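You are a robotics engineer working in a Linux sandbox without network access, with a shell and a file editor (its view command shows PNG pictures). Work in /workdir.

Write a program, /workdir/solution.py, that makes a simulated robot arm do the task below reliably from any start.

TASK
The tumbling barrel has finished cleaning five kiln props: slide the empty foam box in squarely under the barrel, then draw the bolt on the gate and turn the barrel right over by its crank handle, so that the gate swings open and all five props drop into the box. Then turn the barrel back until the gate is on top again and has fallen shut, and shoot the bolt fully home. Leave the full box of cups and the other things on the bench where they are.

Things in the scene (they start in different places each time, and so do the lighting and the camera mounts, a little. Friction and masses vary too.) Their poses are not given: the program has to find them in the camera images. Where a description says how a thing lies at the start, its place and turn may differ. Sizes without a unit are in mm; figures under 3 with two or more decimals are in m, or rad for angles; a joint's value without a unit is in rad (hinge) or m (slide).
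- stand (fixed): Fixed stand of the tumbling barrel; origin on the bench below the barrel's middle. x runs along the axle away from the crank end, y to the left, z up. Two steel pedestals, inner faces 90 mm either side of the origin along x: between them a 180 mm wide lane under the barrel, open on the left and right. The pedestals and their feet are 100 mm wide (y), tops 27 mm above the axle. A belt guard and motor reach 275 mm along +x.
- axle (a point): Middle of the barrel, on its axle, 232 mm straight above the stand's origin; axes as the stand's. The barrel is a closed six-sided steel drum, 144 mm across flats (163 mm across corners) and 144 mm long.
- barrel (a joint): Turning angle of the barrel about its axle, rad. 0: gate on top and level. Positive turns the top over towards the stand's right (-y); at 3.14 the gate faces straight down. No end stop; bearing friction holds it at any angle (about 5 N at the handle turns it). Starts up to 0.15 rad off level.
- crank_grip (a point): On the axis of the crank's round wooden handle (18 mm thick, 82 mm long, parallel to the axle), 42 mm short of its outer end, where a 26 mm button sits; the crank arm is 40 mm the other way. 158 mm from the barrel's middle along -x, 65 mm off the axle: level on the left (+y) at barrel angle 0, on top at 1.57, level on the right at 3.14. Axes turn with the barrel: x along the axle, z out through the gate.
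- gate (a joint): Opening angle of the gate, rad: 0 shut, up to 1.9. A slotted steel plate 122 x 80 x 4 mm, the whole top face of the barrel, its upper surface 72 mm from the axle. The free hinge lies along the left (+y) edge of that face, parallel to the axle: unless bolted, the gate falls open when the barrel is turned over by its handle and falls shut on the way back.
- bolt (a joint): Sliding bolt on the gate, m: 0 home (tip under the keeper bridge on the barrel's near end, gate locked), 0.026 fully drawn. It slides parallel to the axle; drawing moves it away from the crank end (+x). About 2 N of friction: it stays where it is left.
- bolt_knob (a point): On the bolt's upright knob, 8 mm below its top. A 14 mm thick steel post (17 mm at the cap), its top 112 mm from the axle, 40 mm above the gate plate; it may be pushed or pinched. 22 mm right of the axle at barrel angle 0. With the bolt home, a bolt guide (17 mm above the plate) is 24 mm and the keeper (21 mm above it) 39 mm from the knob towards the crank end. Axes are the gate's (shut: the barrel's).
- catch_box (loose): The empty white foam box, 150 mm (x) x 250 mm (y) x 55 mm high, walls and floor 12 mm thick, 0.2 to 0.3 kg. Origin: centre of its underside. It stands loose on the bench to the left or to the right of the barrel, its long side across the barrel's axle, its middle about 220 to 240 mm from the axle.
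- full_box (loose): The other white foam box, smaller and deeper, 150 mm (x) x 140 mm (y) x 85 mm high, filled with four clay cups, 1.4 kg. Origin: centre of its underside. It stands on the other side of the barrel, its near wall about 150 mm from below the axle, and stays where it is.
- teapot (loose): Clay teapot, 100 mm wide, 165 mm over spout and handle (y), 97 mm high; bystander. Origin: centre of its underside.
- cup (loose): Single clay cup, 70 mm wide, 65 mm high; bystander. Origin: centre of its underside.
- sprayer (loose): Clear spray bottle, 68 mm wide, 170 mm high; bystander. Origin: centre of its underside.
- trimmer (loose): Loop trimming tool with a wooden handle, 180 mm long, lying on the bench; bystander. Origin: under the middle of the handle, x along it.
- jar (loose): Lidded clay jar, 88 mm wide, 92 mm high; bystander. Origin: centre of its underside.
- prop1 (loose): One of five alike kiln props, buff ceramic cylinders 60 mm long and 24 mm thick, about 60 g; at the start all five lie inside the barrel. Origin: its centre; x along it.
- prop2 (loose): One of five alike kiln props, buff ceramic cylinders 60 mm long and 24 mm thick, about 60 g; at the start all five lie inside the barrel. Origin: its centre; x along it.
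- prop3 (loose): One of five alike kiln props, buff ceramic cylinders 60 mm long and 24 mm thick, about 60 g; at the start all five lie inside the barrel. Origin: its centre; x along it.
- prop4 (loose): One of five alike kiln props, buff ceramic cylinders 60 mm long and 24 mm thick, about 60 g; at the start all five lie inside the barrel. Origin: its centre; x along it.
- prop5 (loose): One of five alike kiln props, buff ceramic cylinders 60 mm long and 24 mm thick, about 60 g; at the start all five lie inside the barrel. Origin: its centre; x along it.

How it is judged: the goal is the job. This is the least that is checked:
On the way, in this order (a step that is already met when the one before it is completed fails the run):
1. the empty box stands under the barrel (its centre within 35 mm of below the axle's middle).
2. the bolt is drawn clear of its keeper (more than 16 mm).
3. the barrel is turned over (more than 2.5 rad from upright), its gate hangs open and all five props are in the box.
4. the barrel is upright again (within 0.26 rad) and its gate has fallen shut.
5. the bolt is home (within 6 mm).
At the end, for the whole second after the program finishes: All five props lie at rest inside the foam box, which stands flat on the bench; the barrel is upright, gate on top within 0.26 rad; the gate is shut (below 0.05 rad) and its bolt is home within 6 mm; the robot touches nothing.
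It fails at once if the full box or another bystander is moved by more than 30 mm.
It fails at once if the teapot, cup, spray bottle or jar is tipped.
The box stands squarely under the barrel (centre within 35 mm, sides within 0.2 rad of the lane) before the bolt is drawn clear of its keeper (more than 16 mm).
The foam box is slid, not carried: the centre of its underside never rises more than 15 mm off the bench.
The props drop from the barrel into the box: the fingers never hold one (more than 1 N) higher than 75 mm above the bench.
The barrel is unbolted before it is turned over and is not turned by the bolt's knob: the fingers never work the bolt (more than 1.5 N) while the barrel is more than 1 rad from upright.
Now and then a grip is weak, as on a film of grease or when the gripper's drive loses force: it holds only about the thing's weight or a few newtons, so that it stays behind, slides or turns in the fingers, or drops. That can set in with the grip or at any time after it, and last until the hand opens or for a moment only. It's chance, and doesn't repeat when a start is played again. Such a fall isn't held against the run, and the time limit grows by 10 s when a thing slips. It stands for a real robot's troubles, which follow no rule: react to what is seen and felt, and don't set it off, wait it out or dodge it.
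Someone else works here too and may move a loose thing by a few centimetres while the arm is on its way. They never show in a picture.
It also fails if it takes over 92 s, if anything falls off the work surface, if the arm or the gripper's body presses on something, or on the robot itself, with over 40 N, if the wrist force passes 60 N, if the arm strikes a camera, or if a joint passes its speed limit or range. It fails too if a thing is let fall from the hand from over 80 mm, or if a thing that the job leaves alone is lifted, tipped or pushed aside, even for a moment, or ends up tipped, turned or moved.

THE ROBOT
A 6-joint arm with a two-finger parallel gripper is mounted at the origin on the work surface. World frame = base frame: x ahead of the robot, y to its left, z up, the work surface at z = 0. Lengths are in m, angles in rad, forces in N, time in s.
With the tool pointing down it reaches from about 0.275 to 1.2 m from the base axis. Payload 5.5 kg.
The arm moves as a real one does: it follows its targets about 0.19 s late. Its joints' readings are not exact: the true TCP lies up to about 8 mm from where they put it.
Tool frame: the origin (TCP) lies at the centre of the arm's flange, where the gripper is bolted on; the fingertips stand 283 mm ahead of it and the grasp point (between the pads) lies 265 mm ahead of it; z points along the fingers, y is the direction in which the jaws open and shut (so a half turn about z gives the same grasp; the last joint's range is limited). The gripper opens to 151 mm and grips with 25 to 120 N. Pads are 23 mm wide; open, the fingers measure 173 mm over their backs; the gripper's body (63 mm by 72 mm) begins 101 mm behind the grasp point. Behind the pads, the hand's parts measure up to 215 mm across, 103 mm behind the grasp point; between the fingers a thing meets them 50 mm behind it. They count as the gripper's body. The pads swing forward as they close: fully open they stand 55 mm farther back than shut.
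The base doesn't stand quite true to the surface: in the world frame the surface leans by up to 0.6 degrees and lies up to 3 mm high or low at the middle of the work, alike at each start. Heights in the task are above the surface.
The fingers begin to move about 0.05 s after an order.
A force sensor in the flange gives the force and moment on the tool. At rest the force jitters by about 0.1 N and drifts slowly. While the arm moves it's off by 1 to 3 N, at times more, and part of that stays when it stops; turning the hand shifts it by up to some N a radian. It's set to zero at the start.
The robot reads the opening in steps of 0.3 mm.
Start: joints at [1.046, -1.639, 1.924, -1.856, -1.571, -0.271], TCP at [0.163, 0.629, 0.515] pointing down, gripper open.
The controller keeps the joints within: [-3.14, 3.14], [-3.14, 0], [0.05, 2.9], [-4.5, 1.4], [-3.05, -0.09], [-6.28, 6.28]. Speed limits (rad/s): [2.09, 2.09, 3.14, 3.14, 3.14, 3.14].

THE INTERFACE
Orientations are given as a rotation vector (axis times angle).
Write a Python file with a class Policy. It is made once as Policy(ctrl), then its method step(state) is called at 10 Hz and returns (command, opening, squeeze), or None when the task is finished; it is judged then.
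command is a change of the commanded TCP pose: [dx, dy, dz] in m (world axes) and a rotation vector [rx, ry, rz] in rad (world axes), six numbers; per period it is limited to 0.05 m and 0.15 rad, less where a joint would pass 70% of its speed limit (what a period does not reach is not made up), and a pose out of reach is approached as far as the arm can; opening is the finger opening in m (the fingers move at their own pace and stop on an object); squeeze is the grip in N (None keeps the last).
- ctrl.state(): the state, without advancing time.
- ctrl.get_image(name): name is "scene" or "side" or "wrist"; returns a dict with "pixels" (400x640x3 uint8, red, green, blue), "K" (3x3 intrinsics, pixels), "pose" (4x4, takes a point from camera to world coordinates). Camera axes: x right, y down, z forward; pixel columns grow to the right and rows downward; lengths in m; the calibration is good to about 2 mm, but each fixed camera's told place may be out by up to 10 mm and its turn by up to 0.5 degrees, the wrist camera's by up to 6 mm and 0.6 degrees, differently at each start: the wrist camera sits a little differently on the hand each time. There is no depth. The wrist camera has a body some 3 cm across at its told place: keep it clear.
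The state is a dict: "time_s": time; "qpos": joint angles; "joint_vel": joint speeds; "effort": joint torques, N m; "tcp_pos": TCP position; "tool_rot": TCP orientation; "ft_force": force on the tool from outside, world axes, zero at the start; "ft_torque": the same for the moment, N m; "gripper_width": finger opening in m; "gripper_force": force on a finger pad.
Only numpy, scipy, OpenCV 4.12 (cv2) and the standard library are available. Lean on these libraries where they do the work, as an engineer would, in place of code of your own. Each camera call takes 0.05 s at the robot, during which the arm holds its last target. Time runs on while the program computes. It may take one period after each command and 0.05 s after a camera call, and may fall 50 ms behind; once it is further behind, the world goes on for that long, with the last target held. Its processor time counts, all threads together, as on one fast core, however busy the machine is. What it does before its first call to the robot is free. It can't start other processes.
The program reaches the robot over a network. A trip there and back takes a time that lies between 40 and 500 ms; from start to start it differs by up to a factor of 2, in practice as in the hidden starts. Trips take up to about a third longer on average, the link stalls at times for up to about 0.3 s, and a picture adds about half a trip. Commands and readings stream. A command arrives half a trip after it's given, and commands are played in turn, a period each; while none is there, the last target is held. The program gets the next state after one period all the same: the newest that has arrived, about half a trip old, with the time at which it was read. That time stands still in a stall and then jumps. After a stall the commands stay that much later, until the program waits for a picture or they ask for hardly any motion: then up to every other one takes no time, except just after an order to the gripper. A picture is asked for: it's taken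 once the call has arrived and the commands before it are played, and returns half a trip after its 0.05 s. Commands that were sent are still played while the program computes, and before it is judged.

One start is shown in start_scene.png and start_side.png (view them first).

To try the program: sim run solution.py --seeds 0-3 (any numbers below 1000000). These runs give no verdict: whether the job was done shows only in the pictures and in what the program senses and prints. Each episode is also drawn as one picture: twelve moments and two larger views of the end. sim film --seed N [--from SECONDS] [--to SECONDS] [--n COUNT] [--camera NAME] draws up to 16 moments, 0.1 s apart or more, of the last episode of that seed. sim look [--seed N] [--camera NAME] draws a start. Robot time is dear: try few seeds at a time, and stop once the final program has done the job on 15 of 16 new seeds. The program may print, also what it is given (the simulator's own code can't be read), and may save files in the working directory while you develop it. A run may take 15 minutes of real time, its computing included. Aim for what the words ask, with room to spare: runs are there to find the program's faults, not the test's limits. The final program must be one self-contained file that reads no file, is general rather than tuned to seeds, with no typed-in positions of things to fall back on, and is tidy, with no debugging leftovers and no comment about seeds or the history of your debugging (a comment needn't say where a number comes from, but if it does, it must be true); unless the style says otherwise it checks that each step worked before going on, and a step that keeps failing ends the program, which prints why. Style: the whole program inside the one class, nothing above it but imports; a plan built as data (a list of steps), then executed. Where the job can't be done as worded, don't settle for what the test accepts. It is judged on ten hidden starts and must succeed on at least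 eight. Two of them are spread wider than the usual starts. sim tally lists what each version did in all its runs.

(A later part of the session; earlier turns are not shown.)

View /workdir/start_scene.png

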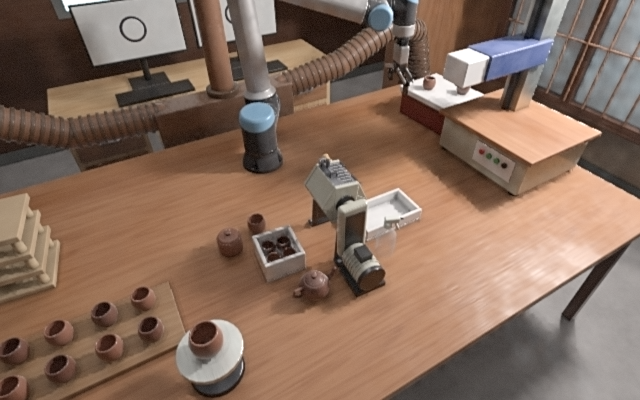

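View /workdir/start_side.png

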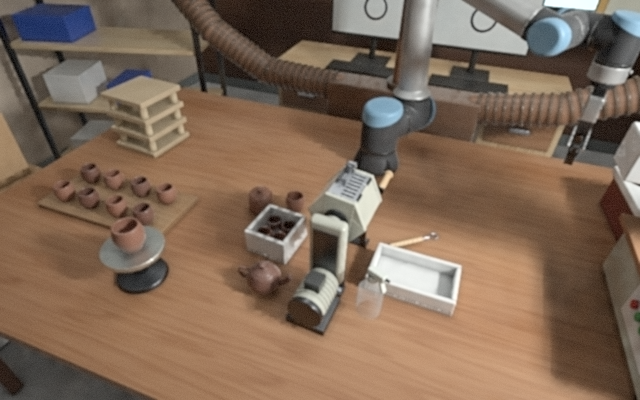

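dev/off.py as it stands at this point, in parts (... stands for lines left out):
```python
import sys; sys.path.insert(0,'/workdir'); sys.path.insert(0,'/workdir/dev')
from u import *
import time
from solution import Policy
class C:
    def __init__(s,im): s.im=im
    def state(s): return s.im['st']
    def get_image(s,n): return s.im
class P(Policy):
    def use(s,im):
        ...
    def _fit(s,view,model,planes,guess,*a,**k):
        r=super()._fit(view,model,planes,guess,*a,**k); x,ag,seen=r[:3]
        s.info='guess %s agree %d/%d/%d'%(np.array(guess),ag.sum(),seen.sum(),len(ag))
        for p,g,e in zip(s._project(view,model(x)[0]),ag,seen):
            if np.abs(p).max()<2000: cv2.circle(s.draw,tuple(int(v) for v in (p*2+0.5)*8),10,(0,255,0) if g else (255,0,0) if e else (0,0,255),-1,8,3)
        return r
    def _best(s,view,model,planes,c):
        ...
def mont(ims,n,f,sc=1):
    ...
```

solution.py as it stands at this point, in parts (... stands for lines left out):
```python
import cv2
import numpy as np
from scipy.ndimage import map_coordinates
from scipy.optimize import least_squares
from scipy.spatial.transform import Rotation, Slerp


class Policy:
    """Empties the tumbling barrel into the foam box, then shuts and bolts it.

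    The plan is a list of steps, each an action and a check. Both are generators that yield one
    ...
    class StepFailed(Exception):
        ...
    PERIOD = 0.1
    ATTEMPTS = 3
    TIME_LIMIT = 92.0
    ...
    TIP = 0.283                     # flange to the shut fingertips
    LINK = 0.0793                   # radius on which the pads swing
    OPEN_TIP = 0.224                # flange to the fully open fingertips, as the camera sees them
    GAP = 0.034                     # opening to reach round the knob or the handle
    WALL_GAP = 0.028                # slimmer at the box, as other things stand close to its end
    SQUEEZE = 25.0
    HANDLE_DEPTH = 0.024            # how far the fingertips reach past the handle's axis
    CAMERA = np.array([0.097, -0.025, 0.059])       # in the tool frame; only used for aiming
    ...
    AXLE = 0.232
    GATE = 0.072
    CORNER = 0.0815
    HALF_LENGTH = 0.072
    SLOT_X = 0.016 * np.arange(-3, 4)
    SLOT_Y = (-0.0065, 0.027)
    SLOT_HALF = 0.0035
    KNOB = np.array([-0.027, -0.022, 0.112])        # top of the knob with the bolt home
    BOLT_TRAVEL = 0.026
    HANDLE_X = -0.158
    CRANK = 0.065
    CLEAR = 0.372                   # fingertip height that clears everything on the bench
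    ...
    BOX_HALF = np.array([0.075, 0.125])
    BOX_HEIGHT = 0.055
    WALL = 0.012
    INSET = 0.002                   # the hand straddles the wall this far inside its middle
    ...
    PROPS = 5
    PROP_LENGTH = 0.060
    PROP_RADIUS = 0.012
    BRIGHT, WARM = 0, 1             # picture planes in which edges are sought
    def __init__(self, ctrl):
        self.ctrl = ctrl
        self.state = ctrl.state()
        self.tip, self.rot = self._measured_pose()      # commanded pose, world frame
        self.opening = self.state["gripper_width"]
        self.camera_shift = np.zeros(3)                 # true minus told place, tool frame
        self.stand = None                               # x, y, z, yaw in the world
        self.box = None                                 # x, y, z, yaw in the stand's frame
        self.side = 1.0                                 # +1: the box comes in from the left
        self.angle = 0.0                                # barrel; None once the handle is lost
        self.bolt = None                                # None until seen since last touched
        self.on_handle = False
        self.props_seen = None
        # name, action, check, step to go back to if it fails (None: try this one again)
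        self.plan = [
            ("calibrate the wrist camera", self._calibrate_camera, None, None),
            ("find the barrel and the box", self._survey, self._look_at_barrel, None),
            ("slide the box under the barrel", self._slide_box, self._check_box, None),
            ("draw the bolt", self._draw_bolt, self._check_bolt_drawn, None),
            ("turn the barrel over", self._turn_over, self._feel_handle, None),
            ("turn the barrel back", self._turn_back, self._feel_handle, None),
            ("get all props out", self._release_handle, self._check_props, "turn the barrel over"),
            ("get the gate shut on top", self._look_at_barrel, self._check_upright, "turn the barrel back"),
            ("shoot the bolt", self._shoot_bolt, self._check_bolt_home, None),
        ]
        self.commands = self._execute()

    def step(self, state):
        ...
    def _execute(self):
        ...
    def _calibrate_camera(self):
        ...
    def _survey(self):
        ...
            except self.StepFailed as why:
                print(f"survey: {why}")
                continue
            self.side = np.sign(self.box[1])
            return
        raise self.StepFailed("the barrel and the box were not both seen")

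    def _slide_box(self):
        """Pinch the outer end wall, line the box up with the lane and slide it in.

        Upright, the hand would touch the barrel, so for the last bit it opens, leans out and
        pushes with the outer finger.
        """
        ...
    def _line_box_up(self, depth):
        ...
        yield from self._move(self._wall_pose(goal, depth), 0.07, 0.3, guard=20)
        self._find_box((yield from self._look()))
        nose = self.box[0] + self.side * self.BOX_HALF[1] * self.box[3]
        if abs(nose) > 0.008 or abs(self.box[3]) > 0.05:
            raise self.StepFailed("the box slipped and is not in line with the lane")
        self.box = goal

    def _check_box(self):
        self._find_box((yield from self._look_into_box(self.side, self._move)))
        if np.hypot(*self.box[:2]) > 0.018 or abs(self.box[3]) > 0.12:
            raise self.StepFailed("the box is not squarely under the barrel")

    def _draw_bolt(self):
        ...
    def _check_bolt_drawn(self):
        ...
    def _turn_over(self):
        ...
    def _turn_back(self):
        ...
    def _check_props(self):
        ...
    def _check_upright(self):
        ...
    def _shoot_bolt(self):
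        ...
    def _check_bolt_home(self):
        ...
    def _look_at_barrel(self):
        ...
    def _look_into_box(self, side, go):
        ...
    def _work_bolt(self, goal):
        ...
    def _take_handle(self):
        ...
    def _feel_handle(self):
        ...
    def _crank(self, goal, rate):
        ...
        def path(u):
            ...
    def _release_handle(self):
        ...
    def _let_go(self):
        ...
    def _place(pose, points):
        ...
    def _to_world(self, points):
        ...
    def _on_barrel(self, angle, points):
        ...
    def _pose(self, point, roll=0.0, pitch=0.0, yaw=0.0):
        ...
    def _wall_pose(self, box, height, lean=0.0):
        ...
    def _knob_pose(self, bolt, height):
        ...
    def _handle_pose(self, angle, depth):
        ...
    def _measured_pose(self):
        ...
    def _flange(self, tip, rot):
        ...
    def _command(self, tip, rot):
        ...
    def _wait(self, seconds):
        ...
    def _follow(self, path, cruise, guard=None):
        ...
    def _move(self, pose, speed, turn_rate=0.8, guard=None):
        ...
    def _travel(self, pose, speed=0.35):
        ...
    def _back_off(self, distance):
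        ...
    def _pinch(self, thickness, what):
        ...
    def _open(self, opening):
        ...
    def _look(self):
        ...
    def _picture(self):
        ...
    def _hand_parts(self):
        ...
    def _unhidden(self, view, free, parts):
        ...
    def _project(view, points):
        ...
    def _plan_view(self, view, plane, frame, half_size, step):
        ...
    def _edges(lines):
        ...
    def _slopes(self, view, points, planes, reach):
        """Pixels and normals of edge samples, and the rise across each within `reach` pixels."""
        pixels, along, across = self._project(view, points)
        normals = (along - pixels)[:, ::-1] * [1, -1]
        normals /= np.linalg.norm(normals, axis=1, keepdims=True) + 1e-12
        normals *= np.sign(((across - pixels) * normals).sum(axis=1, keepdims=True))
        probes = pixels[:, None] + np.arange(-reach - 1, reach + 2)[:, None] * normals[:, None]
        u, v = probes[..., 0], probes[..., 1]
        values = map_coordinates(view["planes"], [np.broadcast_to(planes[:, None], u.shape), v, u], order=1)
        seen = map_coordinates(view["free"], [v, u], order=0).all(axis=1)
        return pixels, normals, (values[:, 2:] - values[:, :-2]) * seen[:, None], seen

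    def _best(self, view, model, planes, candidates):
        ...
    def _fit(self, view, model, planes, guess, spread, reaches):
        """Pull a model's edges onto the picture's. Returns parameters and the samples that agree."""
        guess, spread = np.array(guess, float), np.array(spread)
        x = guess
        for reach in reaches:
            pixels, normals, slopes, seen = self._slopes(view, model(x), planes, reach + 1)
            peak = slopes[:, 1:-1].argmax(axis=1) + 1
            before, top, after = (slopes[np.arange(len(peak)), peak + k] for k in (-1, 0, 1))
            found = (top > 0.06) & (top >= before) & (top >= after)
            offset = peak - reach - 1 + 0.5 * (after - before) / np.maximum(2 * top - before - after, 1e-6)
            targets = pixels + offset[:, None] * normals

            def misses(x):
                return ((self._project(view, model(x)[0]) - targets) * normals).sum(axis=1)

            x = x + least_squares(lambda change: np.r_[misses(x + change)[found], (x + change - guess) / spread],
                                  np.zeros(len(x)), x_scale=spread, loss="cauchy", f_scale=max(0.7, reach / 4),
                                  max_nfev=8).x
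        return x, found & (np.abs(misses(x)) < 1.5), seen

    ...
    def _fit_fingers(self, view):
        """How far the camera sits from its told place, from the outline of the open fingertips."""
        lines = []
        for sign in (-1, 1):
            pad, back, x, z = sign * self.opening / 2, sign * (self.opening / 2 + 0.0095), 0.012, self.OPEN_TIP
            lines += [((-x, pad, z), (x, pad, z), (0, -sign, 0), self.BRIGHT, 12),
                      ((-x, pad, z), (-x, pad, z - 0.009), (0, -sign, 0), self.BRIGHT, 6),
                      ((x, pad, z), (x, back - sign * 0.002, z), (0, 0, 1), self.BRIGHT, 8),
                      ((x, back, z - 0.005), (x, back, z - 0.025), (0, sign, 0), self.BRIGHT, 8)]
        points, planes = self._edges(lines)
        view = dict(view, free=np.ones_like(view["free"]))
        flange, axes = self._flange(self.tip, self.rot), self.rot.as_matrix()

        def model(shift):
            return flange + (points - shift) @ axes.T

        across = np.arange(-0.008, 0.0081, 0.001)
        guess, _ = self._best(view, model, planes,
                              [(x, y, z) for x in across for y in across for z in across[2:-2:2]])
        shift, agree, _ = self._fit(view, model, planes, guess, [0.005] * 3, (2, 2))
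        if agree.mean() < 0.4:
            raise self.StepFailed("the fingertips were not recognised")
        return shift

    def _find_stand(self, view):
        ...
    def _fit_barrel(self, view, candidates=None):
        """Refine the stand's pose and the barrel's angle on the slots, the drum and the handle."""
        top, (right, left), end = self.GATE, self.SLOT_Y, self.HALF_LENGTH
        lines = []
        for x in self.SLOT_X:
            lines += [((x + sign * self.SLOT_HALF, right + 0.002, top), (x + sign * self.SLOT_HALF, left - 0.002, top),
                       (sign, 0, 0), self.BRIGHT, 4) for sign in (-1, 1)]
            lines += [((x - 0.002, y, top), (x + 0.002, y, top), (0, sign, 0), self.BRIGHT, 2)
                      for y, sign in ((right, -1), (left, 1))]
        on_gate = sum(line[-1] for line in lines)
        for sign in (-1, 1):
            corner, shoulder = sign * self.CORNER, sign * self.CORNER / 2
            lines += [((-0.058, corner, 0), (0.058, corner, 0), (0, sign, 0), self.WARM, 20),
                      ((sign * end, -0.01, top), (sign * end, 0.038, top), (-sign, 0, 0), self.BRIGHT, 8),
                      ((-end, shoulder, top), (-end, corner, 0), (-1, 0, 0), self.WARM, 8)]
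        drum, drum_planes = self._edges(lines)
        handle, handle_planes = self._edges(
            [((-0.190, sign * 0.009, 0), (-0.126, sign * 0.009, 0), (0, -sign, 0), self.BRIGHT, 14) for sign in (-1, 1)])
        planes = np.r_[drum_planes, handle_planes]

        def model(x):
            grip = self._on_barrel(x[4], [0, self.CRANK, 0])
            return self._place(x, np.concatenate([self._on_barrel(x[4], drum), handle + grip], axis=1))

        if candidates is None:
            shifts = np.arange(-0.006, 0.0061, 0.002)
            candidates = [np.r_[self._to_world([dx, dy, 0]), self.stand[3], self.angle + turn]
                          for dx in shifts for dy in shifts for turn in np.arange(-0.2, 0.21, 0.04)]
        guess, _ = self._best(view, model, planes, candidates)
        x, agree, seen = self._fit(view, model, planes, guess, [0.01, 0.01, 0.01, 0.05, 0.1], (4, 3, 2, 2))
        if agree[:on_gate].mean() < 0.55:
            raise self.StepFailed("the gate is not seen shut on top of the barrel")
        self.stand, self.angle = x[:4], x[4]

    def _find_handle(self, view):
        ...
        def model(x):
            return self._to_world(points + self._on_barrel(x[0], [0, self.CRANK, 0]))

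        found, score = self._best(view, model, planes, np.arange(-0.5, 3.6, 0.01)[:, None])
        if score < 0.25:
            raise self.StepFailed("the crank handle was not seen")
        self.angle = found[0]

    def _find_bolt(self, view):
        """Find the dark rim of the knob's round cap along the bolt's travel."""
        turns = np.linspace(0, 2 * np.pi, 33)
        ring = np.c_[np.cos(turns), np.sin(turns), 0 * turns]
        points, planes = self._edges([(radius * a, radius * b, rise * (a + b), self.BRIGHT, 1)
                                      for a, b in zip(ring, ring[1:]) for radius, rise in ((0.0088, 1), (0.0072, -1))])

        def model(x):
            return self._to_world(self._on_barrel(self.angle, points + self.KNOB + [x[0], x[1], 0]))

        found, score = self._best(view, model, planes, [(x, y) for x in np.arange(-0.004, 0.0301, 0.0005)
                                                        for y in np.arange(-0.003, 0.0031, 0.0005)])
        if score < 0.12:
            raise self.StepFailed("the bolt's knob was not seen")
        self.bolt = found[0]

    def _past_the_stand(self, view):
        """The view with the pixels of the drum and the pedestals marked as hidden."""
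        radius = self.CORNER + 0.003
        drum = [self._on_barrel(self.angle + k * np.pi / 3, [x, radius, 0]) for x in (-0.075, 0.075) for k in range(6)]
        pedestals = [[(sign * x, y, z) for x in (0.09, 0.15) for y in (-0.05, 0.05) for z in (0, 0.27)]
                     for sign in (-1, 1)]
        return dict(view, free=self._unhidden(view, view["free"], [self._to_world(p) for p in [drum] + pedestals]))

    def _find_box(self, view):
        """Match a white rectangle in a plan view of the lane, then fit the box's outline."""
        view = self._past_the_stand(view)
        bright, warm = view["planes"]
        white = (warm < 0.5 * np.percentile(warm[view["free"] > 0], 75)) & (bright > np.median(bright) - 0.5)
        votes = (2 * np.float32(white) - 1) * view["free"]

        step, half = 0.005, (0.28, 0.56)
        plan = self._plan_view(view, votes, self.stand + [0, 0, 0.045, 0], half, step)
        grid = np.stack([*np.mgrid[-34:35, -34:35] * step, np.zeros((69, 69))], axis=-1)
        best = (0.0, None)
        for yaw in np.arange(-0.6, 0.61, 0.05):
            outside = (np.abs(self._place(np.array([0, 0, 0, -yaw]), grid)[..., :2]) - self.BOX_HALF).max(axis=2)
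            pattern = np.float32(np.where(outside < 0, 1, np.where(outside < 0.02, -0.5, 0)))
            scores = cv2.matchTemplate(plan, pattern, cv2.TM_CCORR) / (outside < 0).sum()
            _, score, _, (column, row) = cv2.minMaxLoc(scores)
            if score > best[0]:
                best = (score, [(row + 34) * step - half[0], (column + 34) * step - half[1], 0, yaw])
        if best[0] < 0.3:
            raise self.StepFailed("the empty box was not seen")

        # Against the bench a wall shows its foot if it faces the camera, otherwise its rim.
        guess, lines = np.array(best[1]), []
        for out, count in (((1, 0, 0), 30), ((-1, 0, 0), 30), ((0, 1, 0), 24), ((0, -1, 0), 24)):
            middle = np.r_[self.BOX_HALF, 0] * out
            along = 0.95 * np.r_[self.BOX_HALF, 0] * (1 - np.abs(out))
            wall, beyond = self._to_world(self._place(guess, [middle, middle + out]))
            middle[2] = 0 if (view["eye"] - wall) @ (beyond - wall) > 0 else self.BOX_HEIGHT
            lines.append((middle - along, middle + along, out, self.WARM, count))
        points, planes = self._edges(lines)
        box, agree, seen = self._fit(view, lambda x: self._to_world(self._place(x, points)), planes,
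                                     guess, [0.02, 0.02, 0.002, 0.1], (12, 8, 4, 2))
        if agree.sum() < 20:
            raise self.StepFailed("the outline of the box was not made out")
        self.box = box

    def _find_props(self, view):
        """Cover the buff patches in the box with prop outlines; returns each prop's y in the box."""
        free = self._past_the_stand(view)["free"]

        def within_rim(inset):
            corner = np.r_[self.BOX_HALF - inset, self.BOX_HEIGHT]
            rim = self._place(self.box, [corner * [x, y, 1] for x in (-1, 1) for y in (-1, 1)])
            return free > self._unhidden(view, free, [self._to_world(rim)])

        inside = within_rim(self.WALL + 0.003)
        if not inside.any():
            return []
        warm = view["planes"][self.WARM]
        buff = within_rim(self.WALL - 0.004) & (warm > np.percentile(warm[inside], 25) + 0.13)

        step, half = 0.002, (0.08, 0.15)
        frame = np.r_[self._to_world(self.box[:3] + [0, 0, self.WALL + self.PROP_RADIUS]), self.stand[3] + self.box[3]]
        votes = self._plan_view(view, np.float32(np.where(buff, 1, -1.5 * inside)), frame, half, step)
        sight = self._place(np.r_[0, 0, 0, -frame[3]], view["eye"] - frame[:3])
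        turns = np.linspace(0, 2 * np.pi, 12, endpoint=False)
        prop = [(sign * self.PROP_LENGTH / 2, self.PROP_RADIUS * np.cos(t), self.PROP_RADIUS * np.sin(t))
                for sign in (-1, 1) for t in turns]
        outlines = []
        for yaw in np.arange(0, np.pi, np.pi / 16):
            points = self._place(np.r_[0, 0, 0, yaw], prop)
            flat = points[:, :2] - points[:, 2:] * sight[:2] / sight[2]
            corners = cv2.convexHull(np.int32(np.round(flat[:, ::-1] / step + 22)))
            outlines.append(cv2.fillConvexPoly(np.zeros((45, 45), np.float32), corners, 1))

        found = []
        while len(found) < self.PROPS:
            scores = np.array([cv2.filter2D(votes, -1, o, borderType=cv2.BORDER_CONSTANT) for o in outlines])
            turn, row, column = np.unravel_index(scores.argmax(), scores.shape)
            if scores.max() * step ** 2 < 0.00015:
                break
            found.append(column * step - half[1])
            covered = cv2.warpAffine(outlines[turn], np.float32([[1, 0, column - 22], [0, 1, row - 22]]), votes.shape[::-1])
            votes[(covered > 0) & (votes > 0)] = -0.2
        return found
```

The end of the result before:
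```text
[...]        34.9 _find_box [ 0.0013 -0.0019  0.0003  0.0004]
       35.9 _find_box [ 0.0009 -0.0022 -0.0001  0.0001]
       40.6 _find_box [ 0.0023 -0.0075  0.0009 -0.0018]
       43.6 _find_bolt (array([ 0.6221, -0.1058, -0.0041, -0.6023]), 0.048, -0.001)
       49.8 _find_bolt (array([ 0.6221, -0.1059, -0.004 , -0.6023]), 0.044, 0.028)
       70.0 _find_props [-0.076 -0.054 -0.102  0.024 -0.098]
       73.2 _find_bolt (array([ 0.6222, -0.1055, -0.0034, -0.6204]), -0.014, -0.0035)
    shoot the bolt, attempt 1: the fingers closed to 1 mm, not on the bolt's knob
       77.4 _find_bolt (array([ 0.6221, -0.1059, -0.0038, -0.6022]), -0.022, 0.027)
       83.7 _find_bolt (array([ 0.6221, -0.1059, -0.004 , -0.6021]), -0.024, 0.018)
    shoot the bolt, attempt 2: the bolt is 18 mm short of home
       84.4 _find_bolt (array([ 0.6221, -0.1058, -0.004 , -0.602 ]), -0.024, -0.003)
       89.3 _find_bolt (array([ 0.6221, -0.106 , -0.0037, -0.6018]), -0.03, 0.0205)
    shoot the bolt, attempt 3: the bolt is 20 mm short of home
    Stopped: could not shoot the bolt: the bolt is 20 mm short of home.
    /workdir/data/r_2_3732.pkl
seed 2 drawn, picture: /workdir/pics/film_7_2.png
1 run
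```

```bash
cd /workdir/dev; cat > t3.py <<'E'
from off import *
import glob
ims=[];kn=[]
for r in sys.argv[1:]:
  d=pickle.load(open(glob.glob(f'/workdir/data/r_{r}_*')[0],'rb'))
  for i,im in enumerate(d['ims'][2:],2):
    p=P(C(im)); p.camera_shift=im['shift']; p.stand=im['stand']; p.angle=im['angle']; p.box=im['box']; v=p.use(im)
    if im['tag']=='_look_at_barrel':
        kn.append(cv2.resize(im['pixels'][80:210,280:350],None,fx=3,fy=3,interpolation=cv2.INTER_CUBIC))
    elif im['tag']!='_check_props' and i<8 and r!='0': p._find_box(v); print(r,i,p.box,p.info); ims.append(p.draw)
mont(ims,3,'/workdir/data/a.png',0.5); mont(kn,8,'/workdir/data/b.png')
E
python3 t3.py 0 1 2
```

View /workdir/data/a.png

View /workdir/data/b.png

View /workdir/pics/film_6_17.png

```text
1 3 [ 0.0034 -0.2195  0.001   0.0495] guess [ 0.005 -0.22   0.     0.05 ] agree 82/82/108
1 4 [-0.0007 -0.1928  0.0005  0.0063] guess [-0.005 -0.195  0.     0.1  ] agree 56/56/108
1 5 [ 0.0012 -0.025   0.0046  0.0047] guess [ 0.    -0.025  0.     0.   ] agree 37/65/108
1 6 [-0.0003 -0.0012  0.      0.0044] guess [ 0.    -0.005  0.     0.   ] agree 45/47/108
1 7 [-0.0003 -0.0014  0.0025  0.0053] guess [ 0.    -0.005  0.     0.   ] agree 38/39/108
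2 3 [-0.0026 -0.2227 -0.0009 -0.087 ] guess [ 0.   -0.22  0.   -0.05] agree 91/91/108
2 4 [ 0.0003 -0.1932 -0.0008 -0.0028] guess [ 0.    -0.195  0.     0.   ] agree 55/56/108
2 5 [ 0.0022 -0.025   0.001  -0.0023] guess [ 0.    -0.025  0.     0.   ] agree 41/67/108
2 6 [ 0.0013 -0.0021  0.0006 -0.0012] guess [ 0.    -0.005  0.     0.   ] agree 46/47/108
2 7 [ 0.001  -0.0022 -0.0001  0.0002] guess [ 0.005 -0.005  0.     0.   ] agree 36/36/108
```

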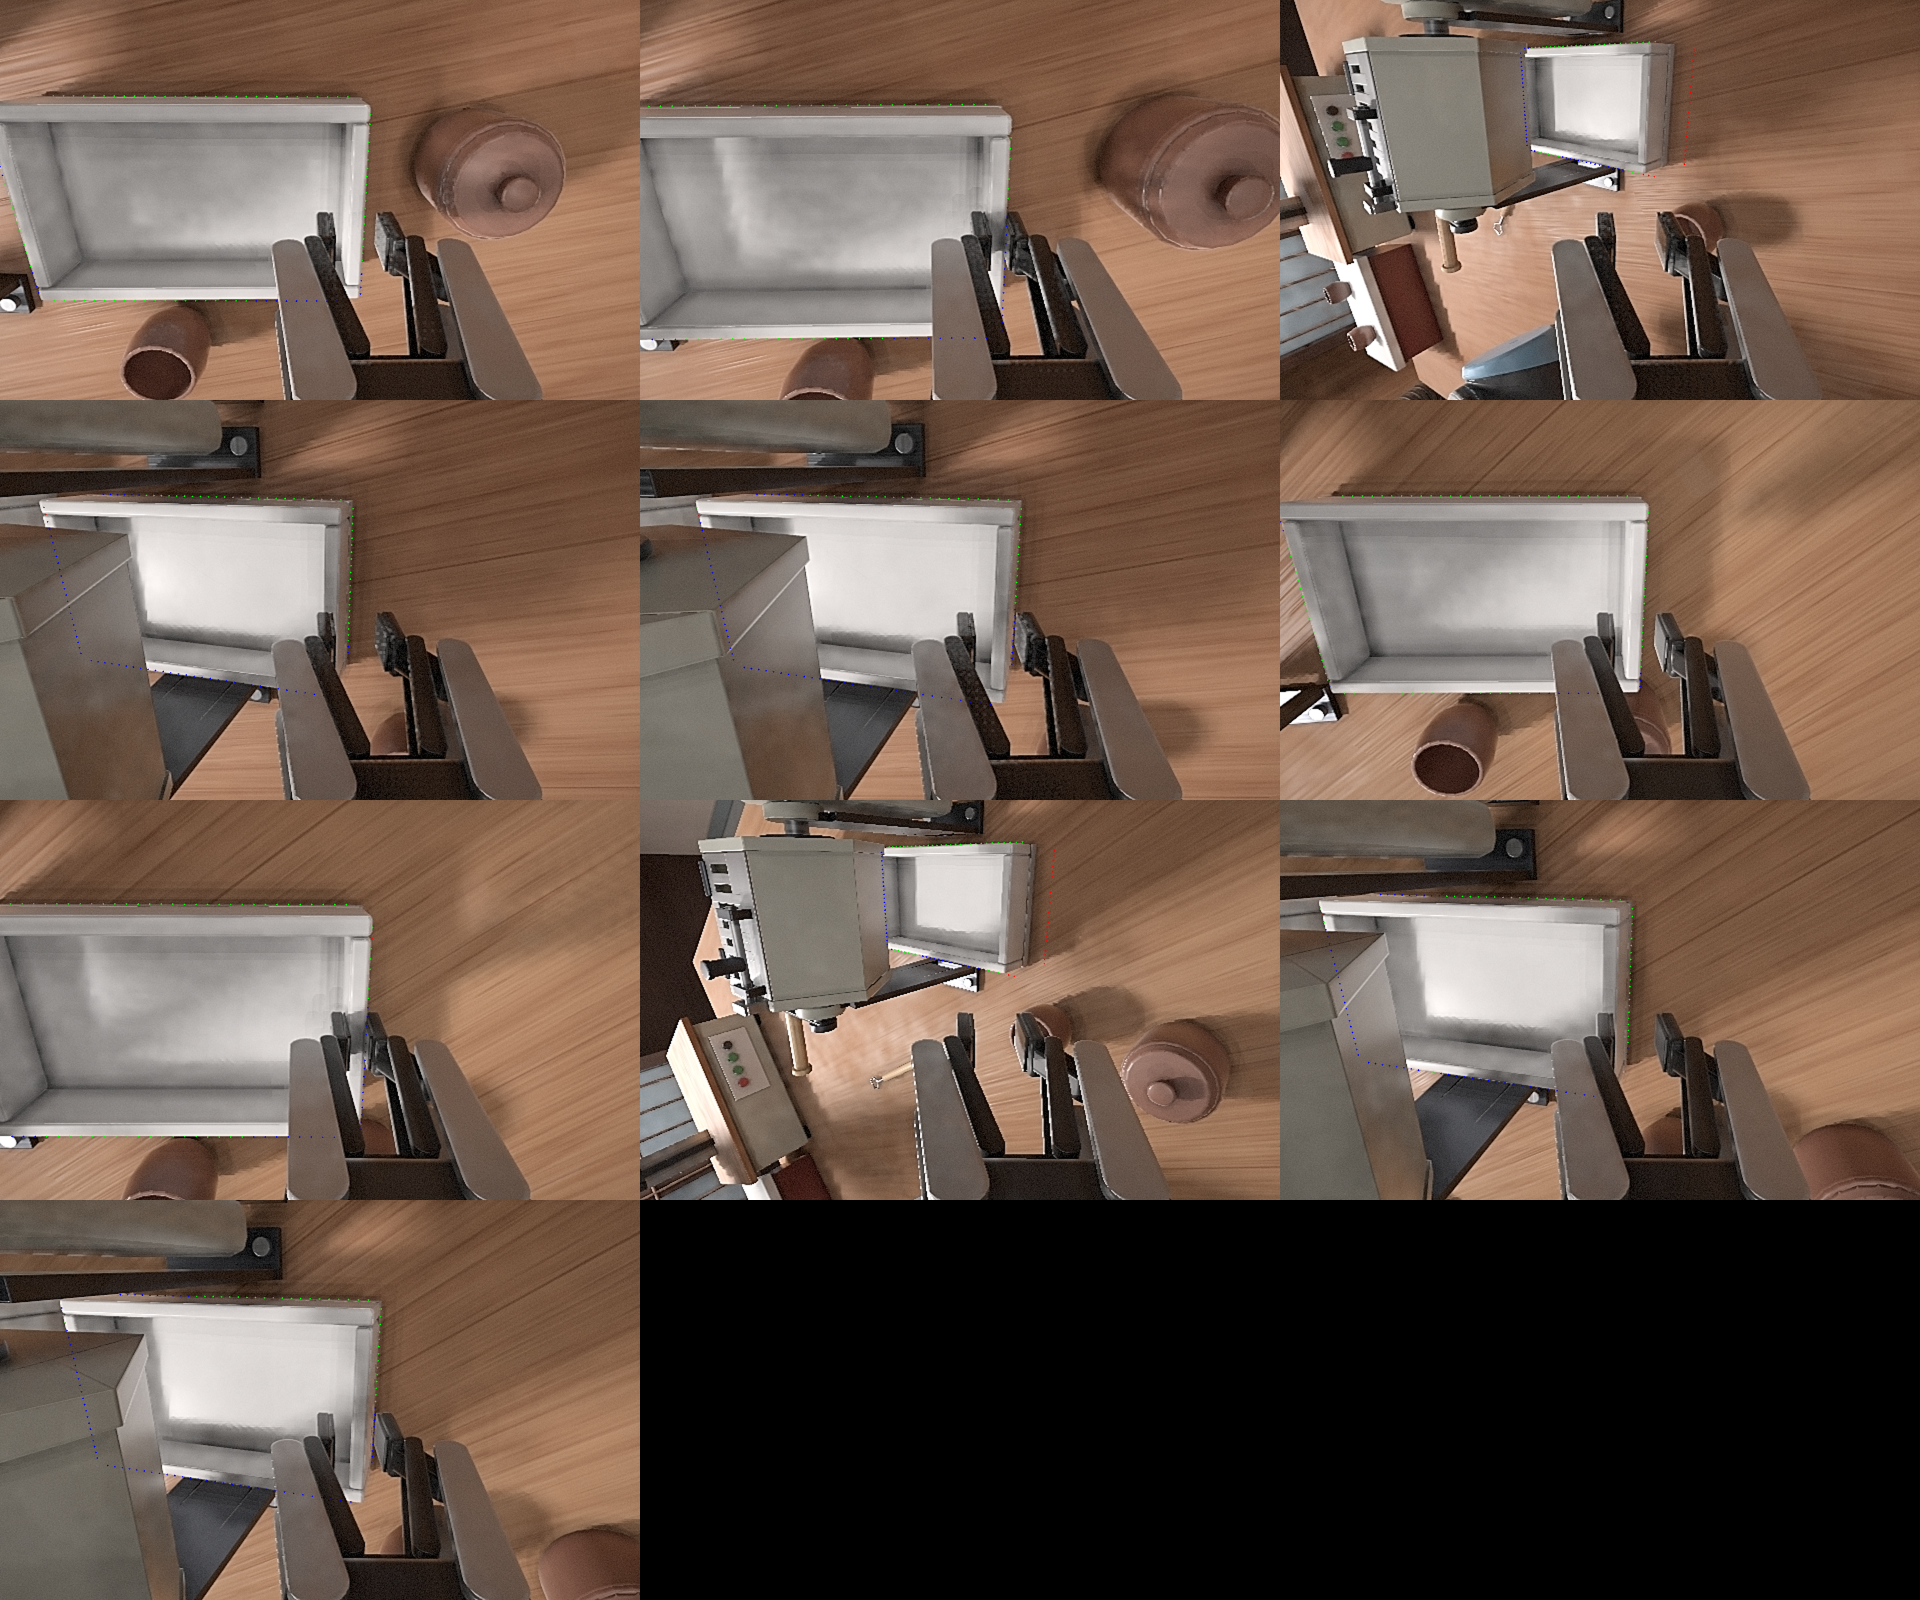

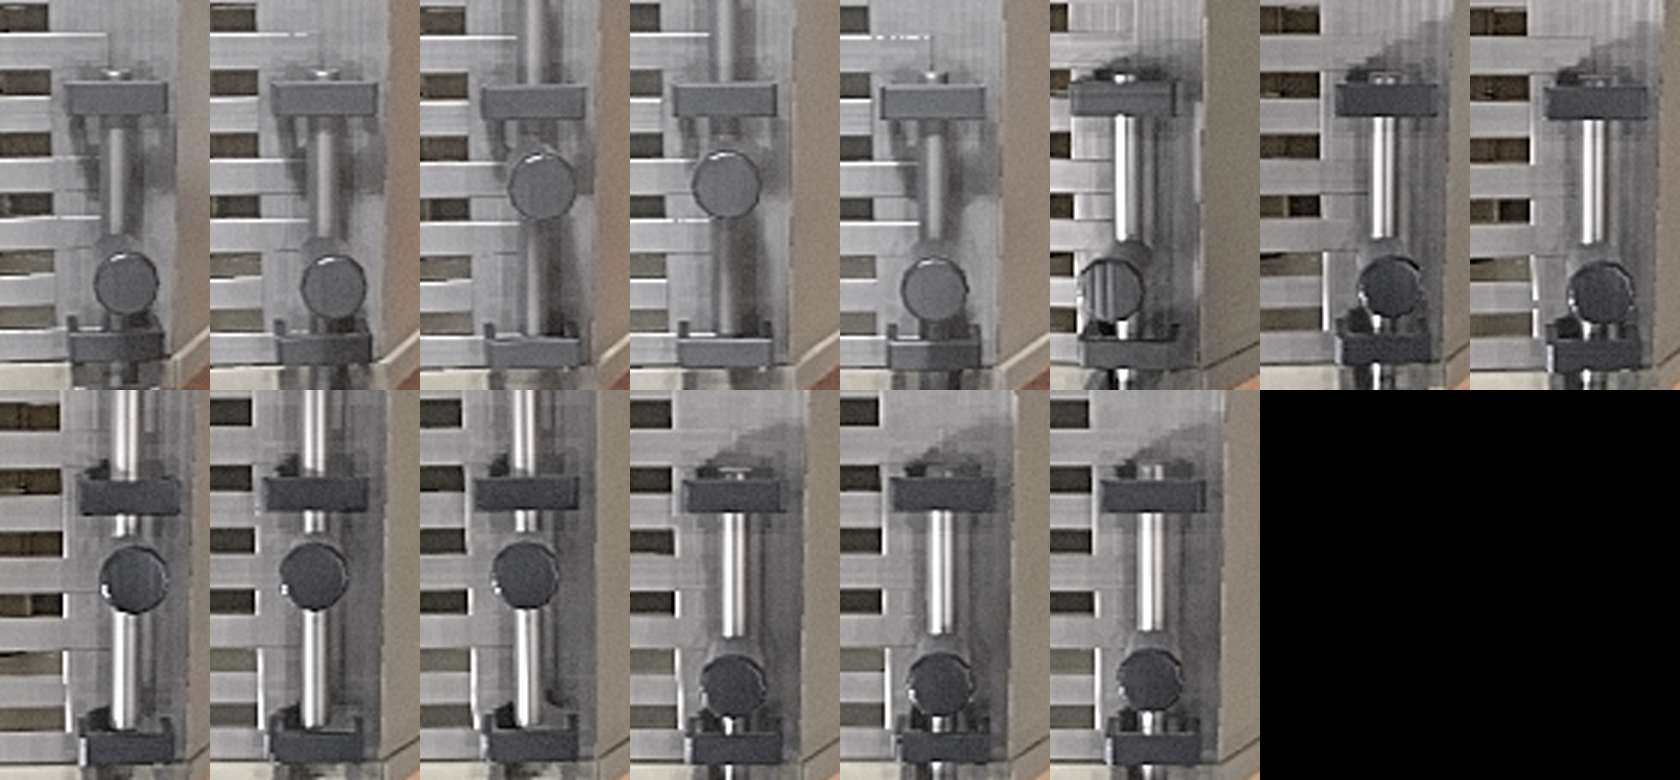

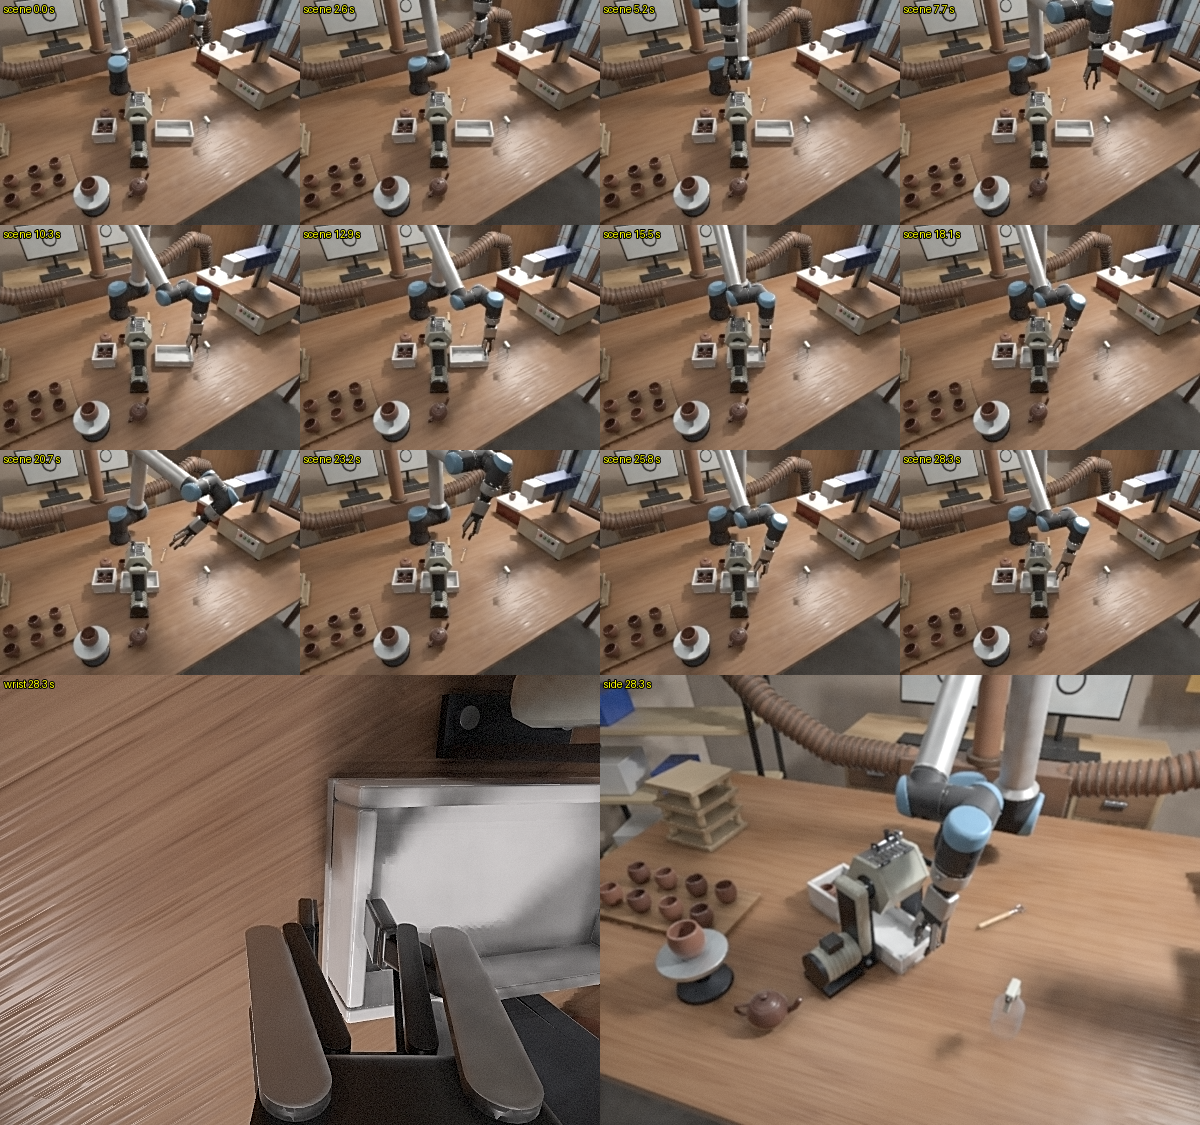

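```bash
cd /workdir; python3 - <<'E'
s=open('solution.py').read()
def between(a,b,new):
    global s
    i=s.index(a); j=s.index(b,i); s=s[:i]+new+s[j:]
def rep(a,b):
    global s
    assert s.count(a)==1,a
    s=s.replace(a,b)
between("    def _find_bolt(","    def _past_the_stand",'''    def _find_bolt(self, view):
        """Find the knob's round cap along the bolt's travel.

        The steel shows light or dark with the lighting, so only the direction of edges is used.
        """
        step, half = 0.0005, (0.030, 0.016)
        middle = self.BOLT_TRAVEL / 2
        frame = np.r_[self._to_world(self._on_barrel(self.angle, self.KNOB + [middle, 0, 0])), self.stand[3]]
        plan = self._plan_view(view, view["planes"][self.BRIGHT], frame, half, step)
        along, across = np.gradient(plan)
        direction = (along + 1j * across) ** 2 / (along ** 2 + across ** 2 + 0.02 ** 2)
        x, y = np.mgrid[-24:25, -24:25] * step
        ring = np.exp(-0.5 * ((np.hypot(x, y) - 0.0083) / 0.0008) ** 2)
        scores = correlate(direction, ring * np.exp(2j * np.arctan2(y, x)) / ring.sum(), mode="valid").real
        if scores.max() < 0.25:
            raise self.StepFailed("the bolt's knob was not seen")
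        row = scores.max(axis=1).argmax()
        self.bolt = middle + (row + 24) * step - half[0]

''')
rep("from scipy.spatial","from scipy.signal import correlate\nfrom scipy.spatial")
between("        # Against the bench a wall","    def _find_props",'''        # Against the bench a wall shows its foot if it faces the camera, otherwise its rim.
        rough, lines, count = np.array(best[1]), [], 20
        for out in np.array([(1, 0, 0), (-1, 0, 0), (0, 1, 0), (0, -1, 0)]):
            foot = np.r_[self.BOX_HALF, 0] * out
            rim = foot + [0, 0, self.BOX_HEIGHT]
            along = 0.95 * np.r_[self.BOX_HALF, 0] * (1 - np.abs(out))
            wall, beyond = self._to_world(self._place(rough, [foot, foot + out]))
            outline = foot if (view["eye"] - wall) @ (beyond - wall) > 0 else rim
            lines += [(outline - along, outline + along, out, self.WARM, count),
                      (rim - along, rim + along, -out, self.BRIGHT, count)]
        points, planes = self._edges(lines)

        def model(x):
            return self._to_world(self._place(x, points))

        box = rough
        for _ in range(2):
            box, _ = self._best(view, model, planes, [box + [x, 0, 0, yaw] for x in np.arange(-8, 9) * 0.0015
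                                                      for yaw in np.arange(-8, 9) * 0.015])
            box, _ = self._best(view, model, planes, [np.r_[self._place(box, [0, y, 0]), box[3]]
                                                      for y in np.arange(-35, 36) * 0.001])
        box, agree = self._fit(view, model, planes, box, [0.01, 0.01, 0.002, 0.05], (4, 3, 2))
        long_walls, end_walls = agree.reshape(2, -1).sum(axis=1)
        if min(long_walls, end_walls) < 9:
            raise self.StepFailed("the outline of the box was not made out")
        self.box = box

''')
rep("return x, found & (np.abs(misses(x)) < 1.5), seen","return x, found & (np.abs(misses(x)) < 1.5)")
rep("pixels, normals, slopes, seen = self._slopes","pixels, normals, slopes = self._slopes")
rep("* seen[:, None], seen\n","* seen[:, None]\n")
rep("shift, agree, _ = self._fit","shift, agree = self._fit")
rep("x, agree, seen = self._fit","x, agree = self._fit")
open('solution.py','w').write(s)
t=open('dev/off.py').read().replace("x,ag,seen=r[:3]","x,ag=r; seen=(s._slopes(view,model(x),planes,2)[2]!=0).any(1); s.ag=ag")
open('dev/off.py','w').write(t)
E
cd dev; cat > t3.py <<'E'
from off import *
import glob, solution
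_c=solution.correlate
def corr(*a,**k):
    global SC
    r=_c(*a,**k); SC=r.real.max(1); return r
solution.correlate=corr
ims=[];kn=[]
for r in sys.argv[1:]:
  d=pickle.load(open(glob.glob(f'/workdir/data/r_{r}_*')[0],'rb'))
  for i,im in enumerate(d['ims'][1:],1):
    p=P(C(im)); p.camera_shift=im['shift']; p.stand=im['stand']; p.angle=im['angle']; p.box=im['box']; v=p.use(im); t=time.time()
    try:
      if im['tag']=='_look_at_barrel':
        p._fit_barrel(v); p._find_bolt(v); k=SC.argmax(); o=SC[np.abs(np.arange(len(SC))-k)>8].max()
        print(r,i,'barrel',p.stand,'%.3f'%p.angle,p.info[-18:],'gate %.2f bolt %.1f sc %.2f/%.2f'%(p.ag[:84].mean(),p.bolt*1000,SC.max(),o)); kn.append(p.draw[30:650,330:800])
      elif im['tag'] in('_survey','_slide_box','_check_box'):
        if im['tag']=='_survey': p._find_stand(v); print(r,i,'stand ',p.stand,'%.3f'%p.angle,p.info[-18:],'gate %.2f'%p.ag[:84].mean())
        p._find_box(v); print(r,i,'   box',p.box,p.ag.reshape(8,-1).sum(1),'%.2f s'%(time.time()-t)); ims.append(p.draw)
    except p.StepFailed as e: print(r,i,'FAIL',e)
mont(ims[-12:],3,'/workdir/data/a.png',0.5); mont(kn[-8:],4,'/workdir/data/b.png')
E
python3 t3.py 0 1 2
```

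View /workdir/data/b.png

```text
0 1 stand  [0.6432 0.1215 0.0016 0.0059] 0.088  agree 152/160/184 gate 1.00
0 1    box [ 0.0016 -0.235  -0.0035 -0.0122] [20  1 20 20 20 20 20 20] 0.32 s
0 2 barrel [ 0.6433  0.1208 -0.0019  0.008 ] 0.082  agree 153/172/184 gate 1.00 bolt 0.5 sc 0.49/0.19
0 3    box [ 0.0031 -0.2355 -0.0004 -0.0156] [20 18 13 13 10 10 18 18] 0.12 s
0 4    box [-0.0005 -0.1954 -0.0011  0.0045] [19 16 12 12  0  0  7  7] 0.12 s
0 5    box [0.0004 0.0001 0.0001 0.0062] [16 14  7  7  0  0 19 20] 0.12 s
0 6 barrel [ 0.6433  0.1207 -0.0018  0.0078] 0.081  agree 151/172/184 gate 1.00 bolt 0.5 sc 0.52/0.25
0 7 barrel [ 0.6432  0.1208 -0.0021  0.008 ] 0.072  agree 151/173/184 gate 0.99 bolt 25.5 sc 0.34/0.16
0 9 barrel [ 0.6433  0.1208 -0.0021  0.0089] 0.015  agree 154/175/184 gate 1.00 bolt 25.0 sc 0.43/0.19
0 10 barrel [ 0.6432  0.1208 -0.0022  0.0089] 0.009  agree 155/175/184 gate 1.00 bolt 1.0 sc 0.51/0.21
1 1 stand  [ 0.5472  0.0291 -0.0017 -0.2603] -0.131  agree 156/184/184 gate 1.00
1 1    box [ 0.0011 -0.2177 -0.001   0.0537] [20 20 18 18  0  0 20 20] 0.29 s
1 2 barrel [ 0.5485  0.0269 -0.0029 -0.2594] -0.129  agree 149/181/184 gate 1.00 bolt 0.0 sc 0.36/0.16
1 3    box [ 0.0032 -0.2193  0.0006  0.0491] [20 18 14 13 10  8 17 16] 0.16 s
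1 4    box [-0.0007 -0.1927  0.0003  0.0057] [20 16 12 11  0  0  7  7] 0.15 s
1 5    box [0.0009 0.0018 0.0019 0.006 ] [16 16  6  6  0  0 20 15] 0.17 s
1 6    box [-0.0003 -0.0017  0.0036  0.0053] [16 16  1  0  2  2 17  6] 0.17 s
1 7    box [-0.0006 -0.0009  0.0021  0.0065] [15 16  0  0  1  2 11 12] 0.18 s
1 8    box [0.0009 0.0021 0.0019 0.0066] [16 16  6  6  0  0 20 15] 0.16 s
1 9    box [-0.0004 -0.0015  0.0036  0.0065] [16 16  0  0  2  2 17  7] 0.20 s
1 10    box [-0.0005 -0.0009  0.0023  0.0049] [14 15  0  0  0  2 12  6] 0.16 s
1 11    box [0.0009 0.0023 0.0015 0.0062] [16 16  6  6  0  0 20 16] 0.14 s
2 1 stand  [ 0.6211 -0.1067 -0.0005 -0.602 ] 0.033  agree 142/184/184 gate 1.00
2 1    box [-0.0048 -0.2233  0.0015 -0.0876] [15 15 14 14  0  0 20 20] 0.33 s
2 2 barrel [ 0.6221 -0.1059 -0.0042 -0.6022] 0.048  agree 149/184/184 gate 1.00 bolt 0.0 sc 0.37/0.18
2 3    box [-0.0028 -0.2224 -0.0012 -0.088 ] [20 15 13 13 17 14 17 17] 0.17 s
2 4    box [ 0.0001 -0.193  -0.0012 -0.0036] [20 15 12 12  0  0  7  7] 0.16 s
2 5    box [ 0.0021 -0.0003  0.     -0.0017] [17 17  7  7  0  0 20 19] 0.16 s
2 6    box [ 0.001  -0.002   0.0006 -0.0017] [14 14  2  2  2  2 17  4] 0.27 s
2 7    box [ 0.0006 -0.0021  0.0005  0.0012] [14 14  1  1  2  2 11  6] 0.28 s
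2 8    box [ 0.0021 -0.0003 -0.     -0.0019] [17 17  7  7  0  0 20 19] 0.29 s
2 9    box [ 0.001  -0.002   0.0006 -0.0008] [14 15  2  1  2  2 16  6] 0.28 s
2 10    box [ 0.0006 -0.0022  0.0005  0.0006] [14 14  1  1  2  2 11  7] 0.34 s
2 11    box [ 0.0021 -0.0003  0.0001 -0.0014] [17 17  7  7  0  0 20 19] 0.40 s
2 12 barrel [ 0.6221 -0.1058 -0.0041 -0.6023] 0.048  agree 147/184/184 gate 1.00 bolt 0.5 sc 0.35/0.17
2 13 barrel [ 0.6221 -0.1059 -0.004  -0.6023] 0.044  agree 146/184/184 gate 1.00 bolt 25.5 sc 0.48/0.12
2 15 barrel [ 0.6222 -0.1055 -0.0034 -0.6204] -0.014  agree 144/184/184 gate 0.99 bolt 27.0 sc 0.49/0.24
2 16 barrel [ 0.6221 -0.1059 -0.0038 -0.6022] -0.022  agree 147/180/184 gate 1.00 bolt 26.0 sc 0.45/0.23
2 17 barrel [ 0.6221 -0.1059 -0.004  -0.6021] -0.024  agree 149/184/184 gate 1.00 bolt 0.0 sc 0.32/0.17
2 18 barrel [ 0.6221 -0.1058 -0.004  -0.602 ] -0.024  agree 149/184/184 gate 1.00 bolt 0.0 sc 0.29/0.15
2 19 barrel [ 0.6221 -0.106  -0.0037 -0.6018] -0.030  agree 148/184/184 gate 1.00 bolt 2.0 sc 0.40/0.17
```

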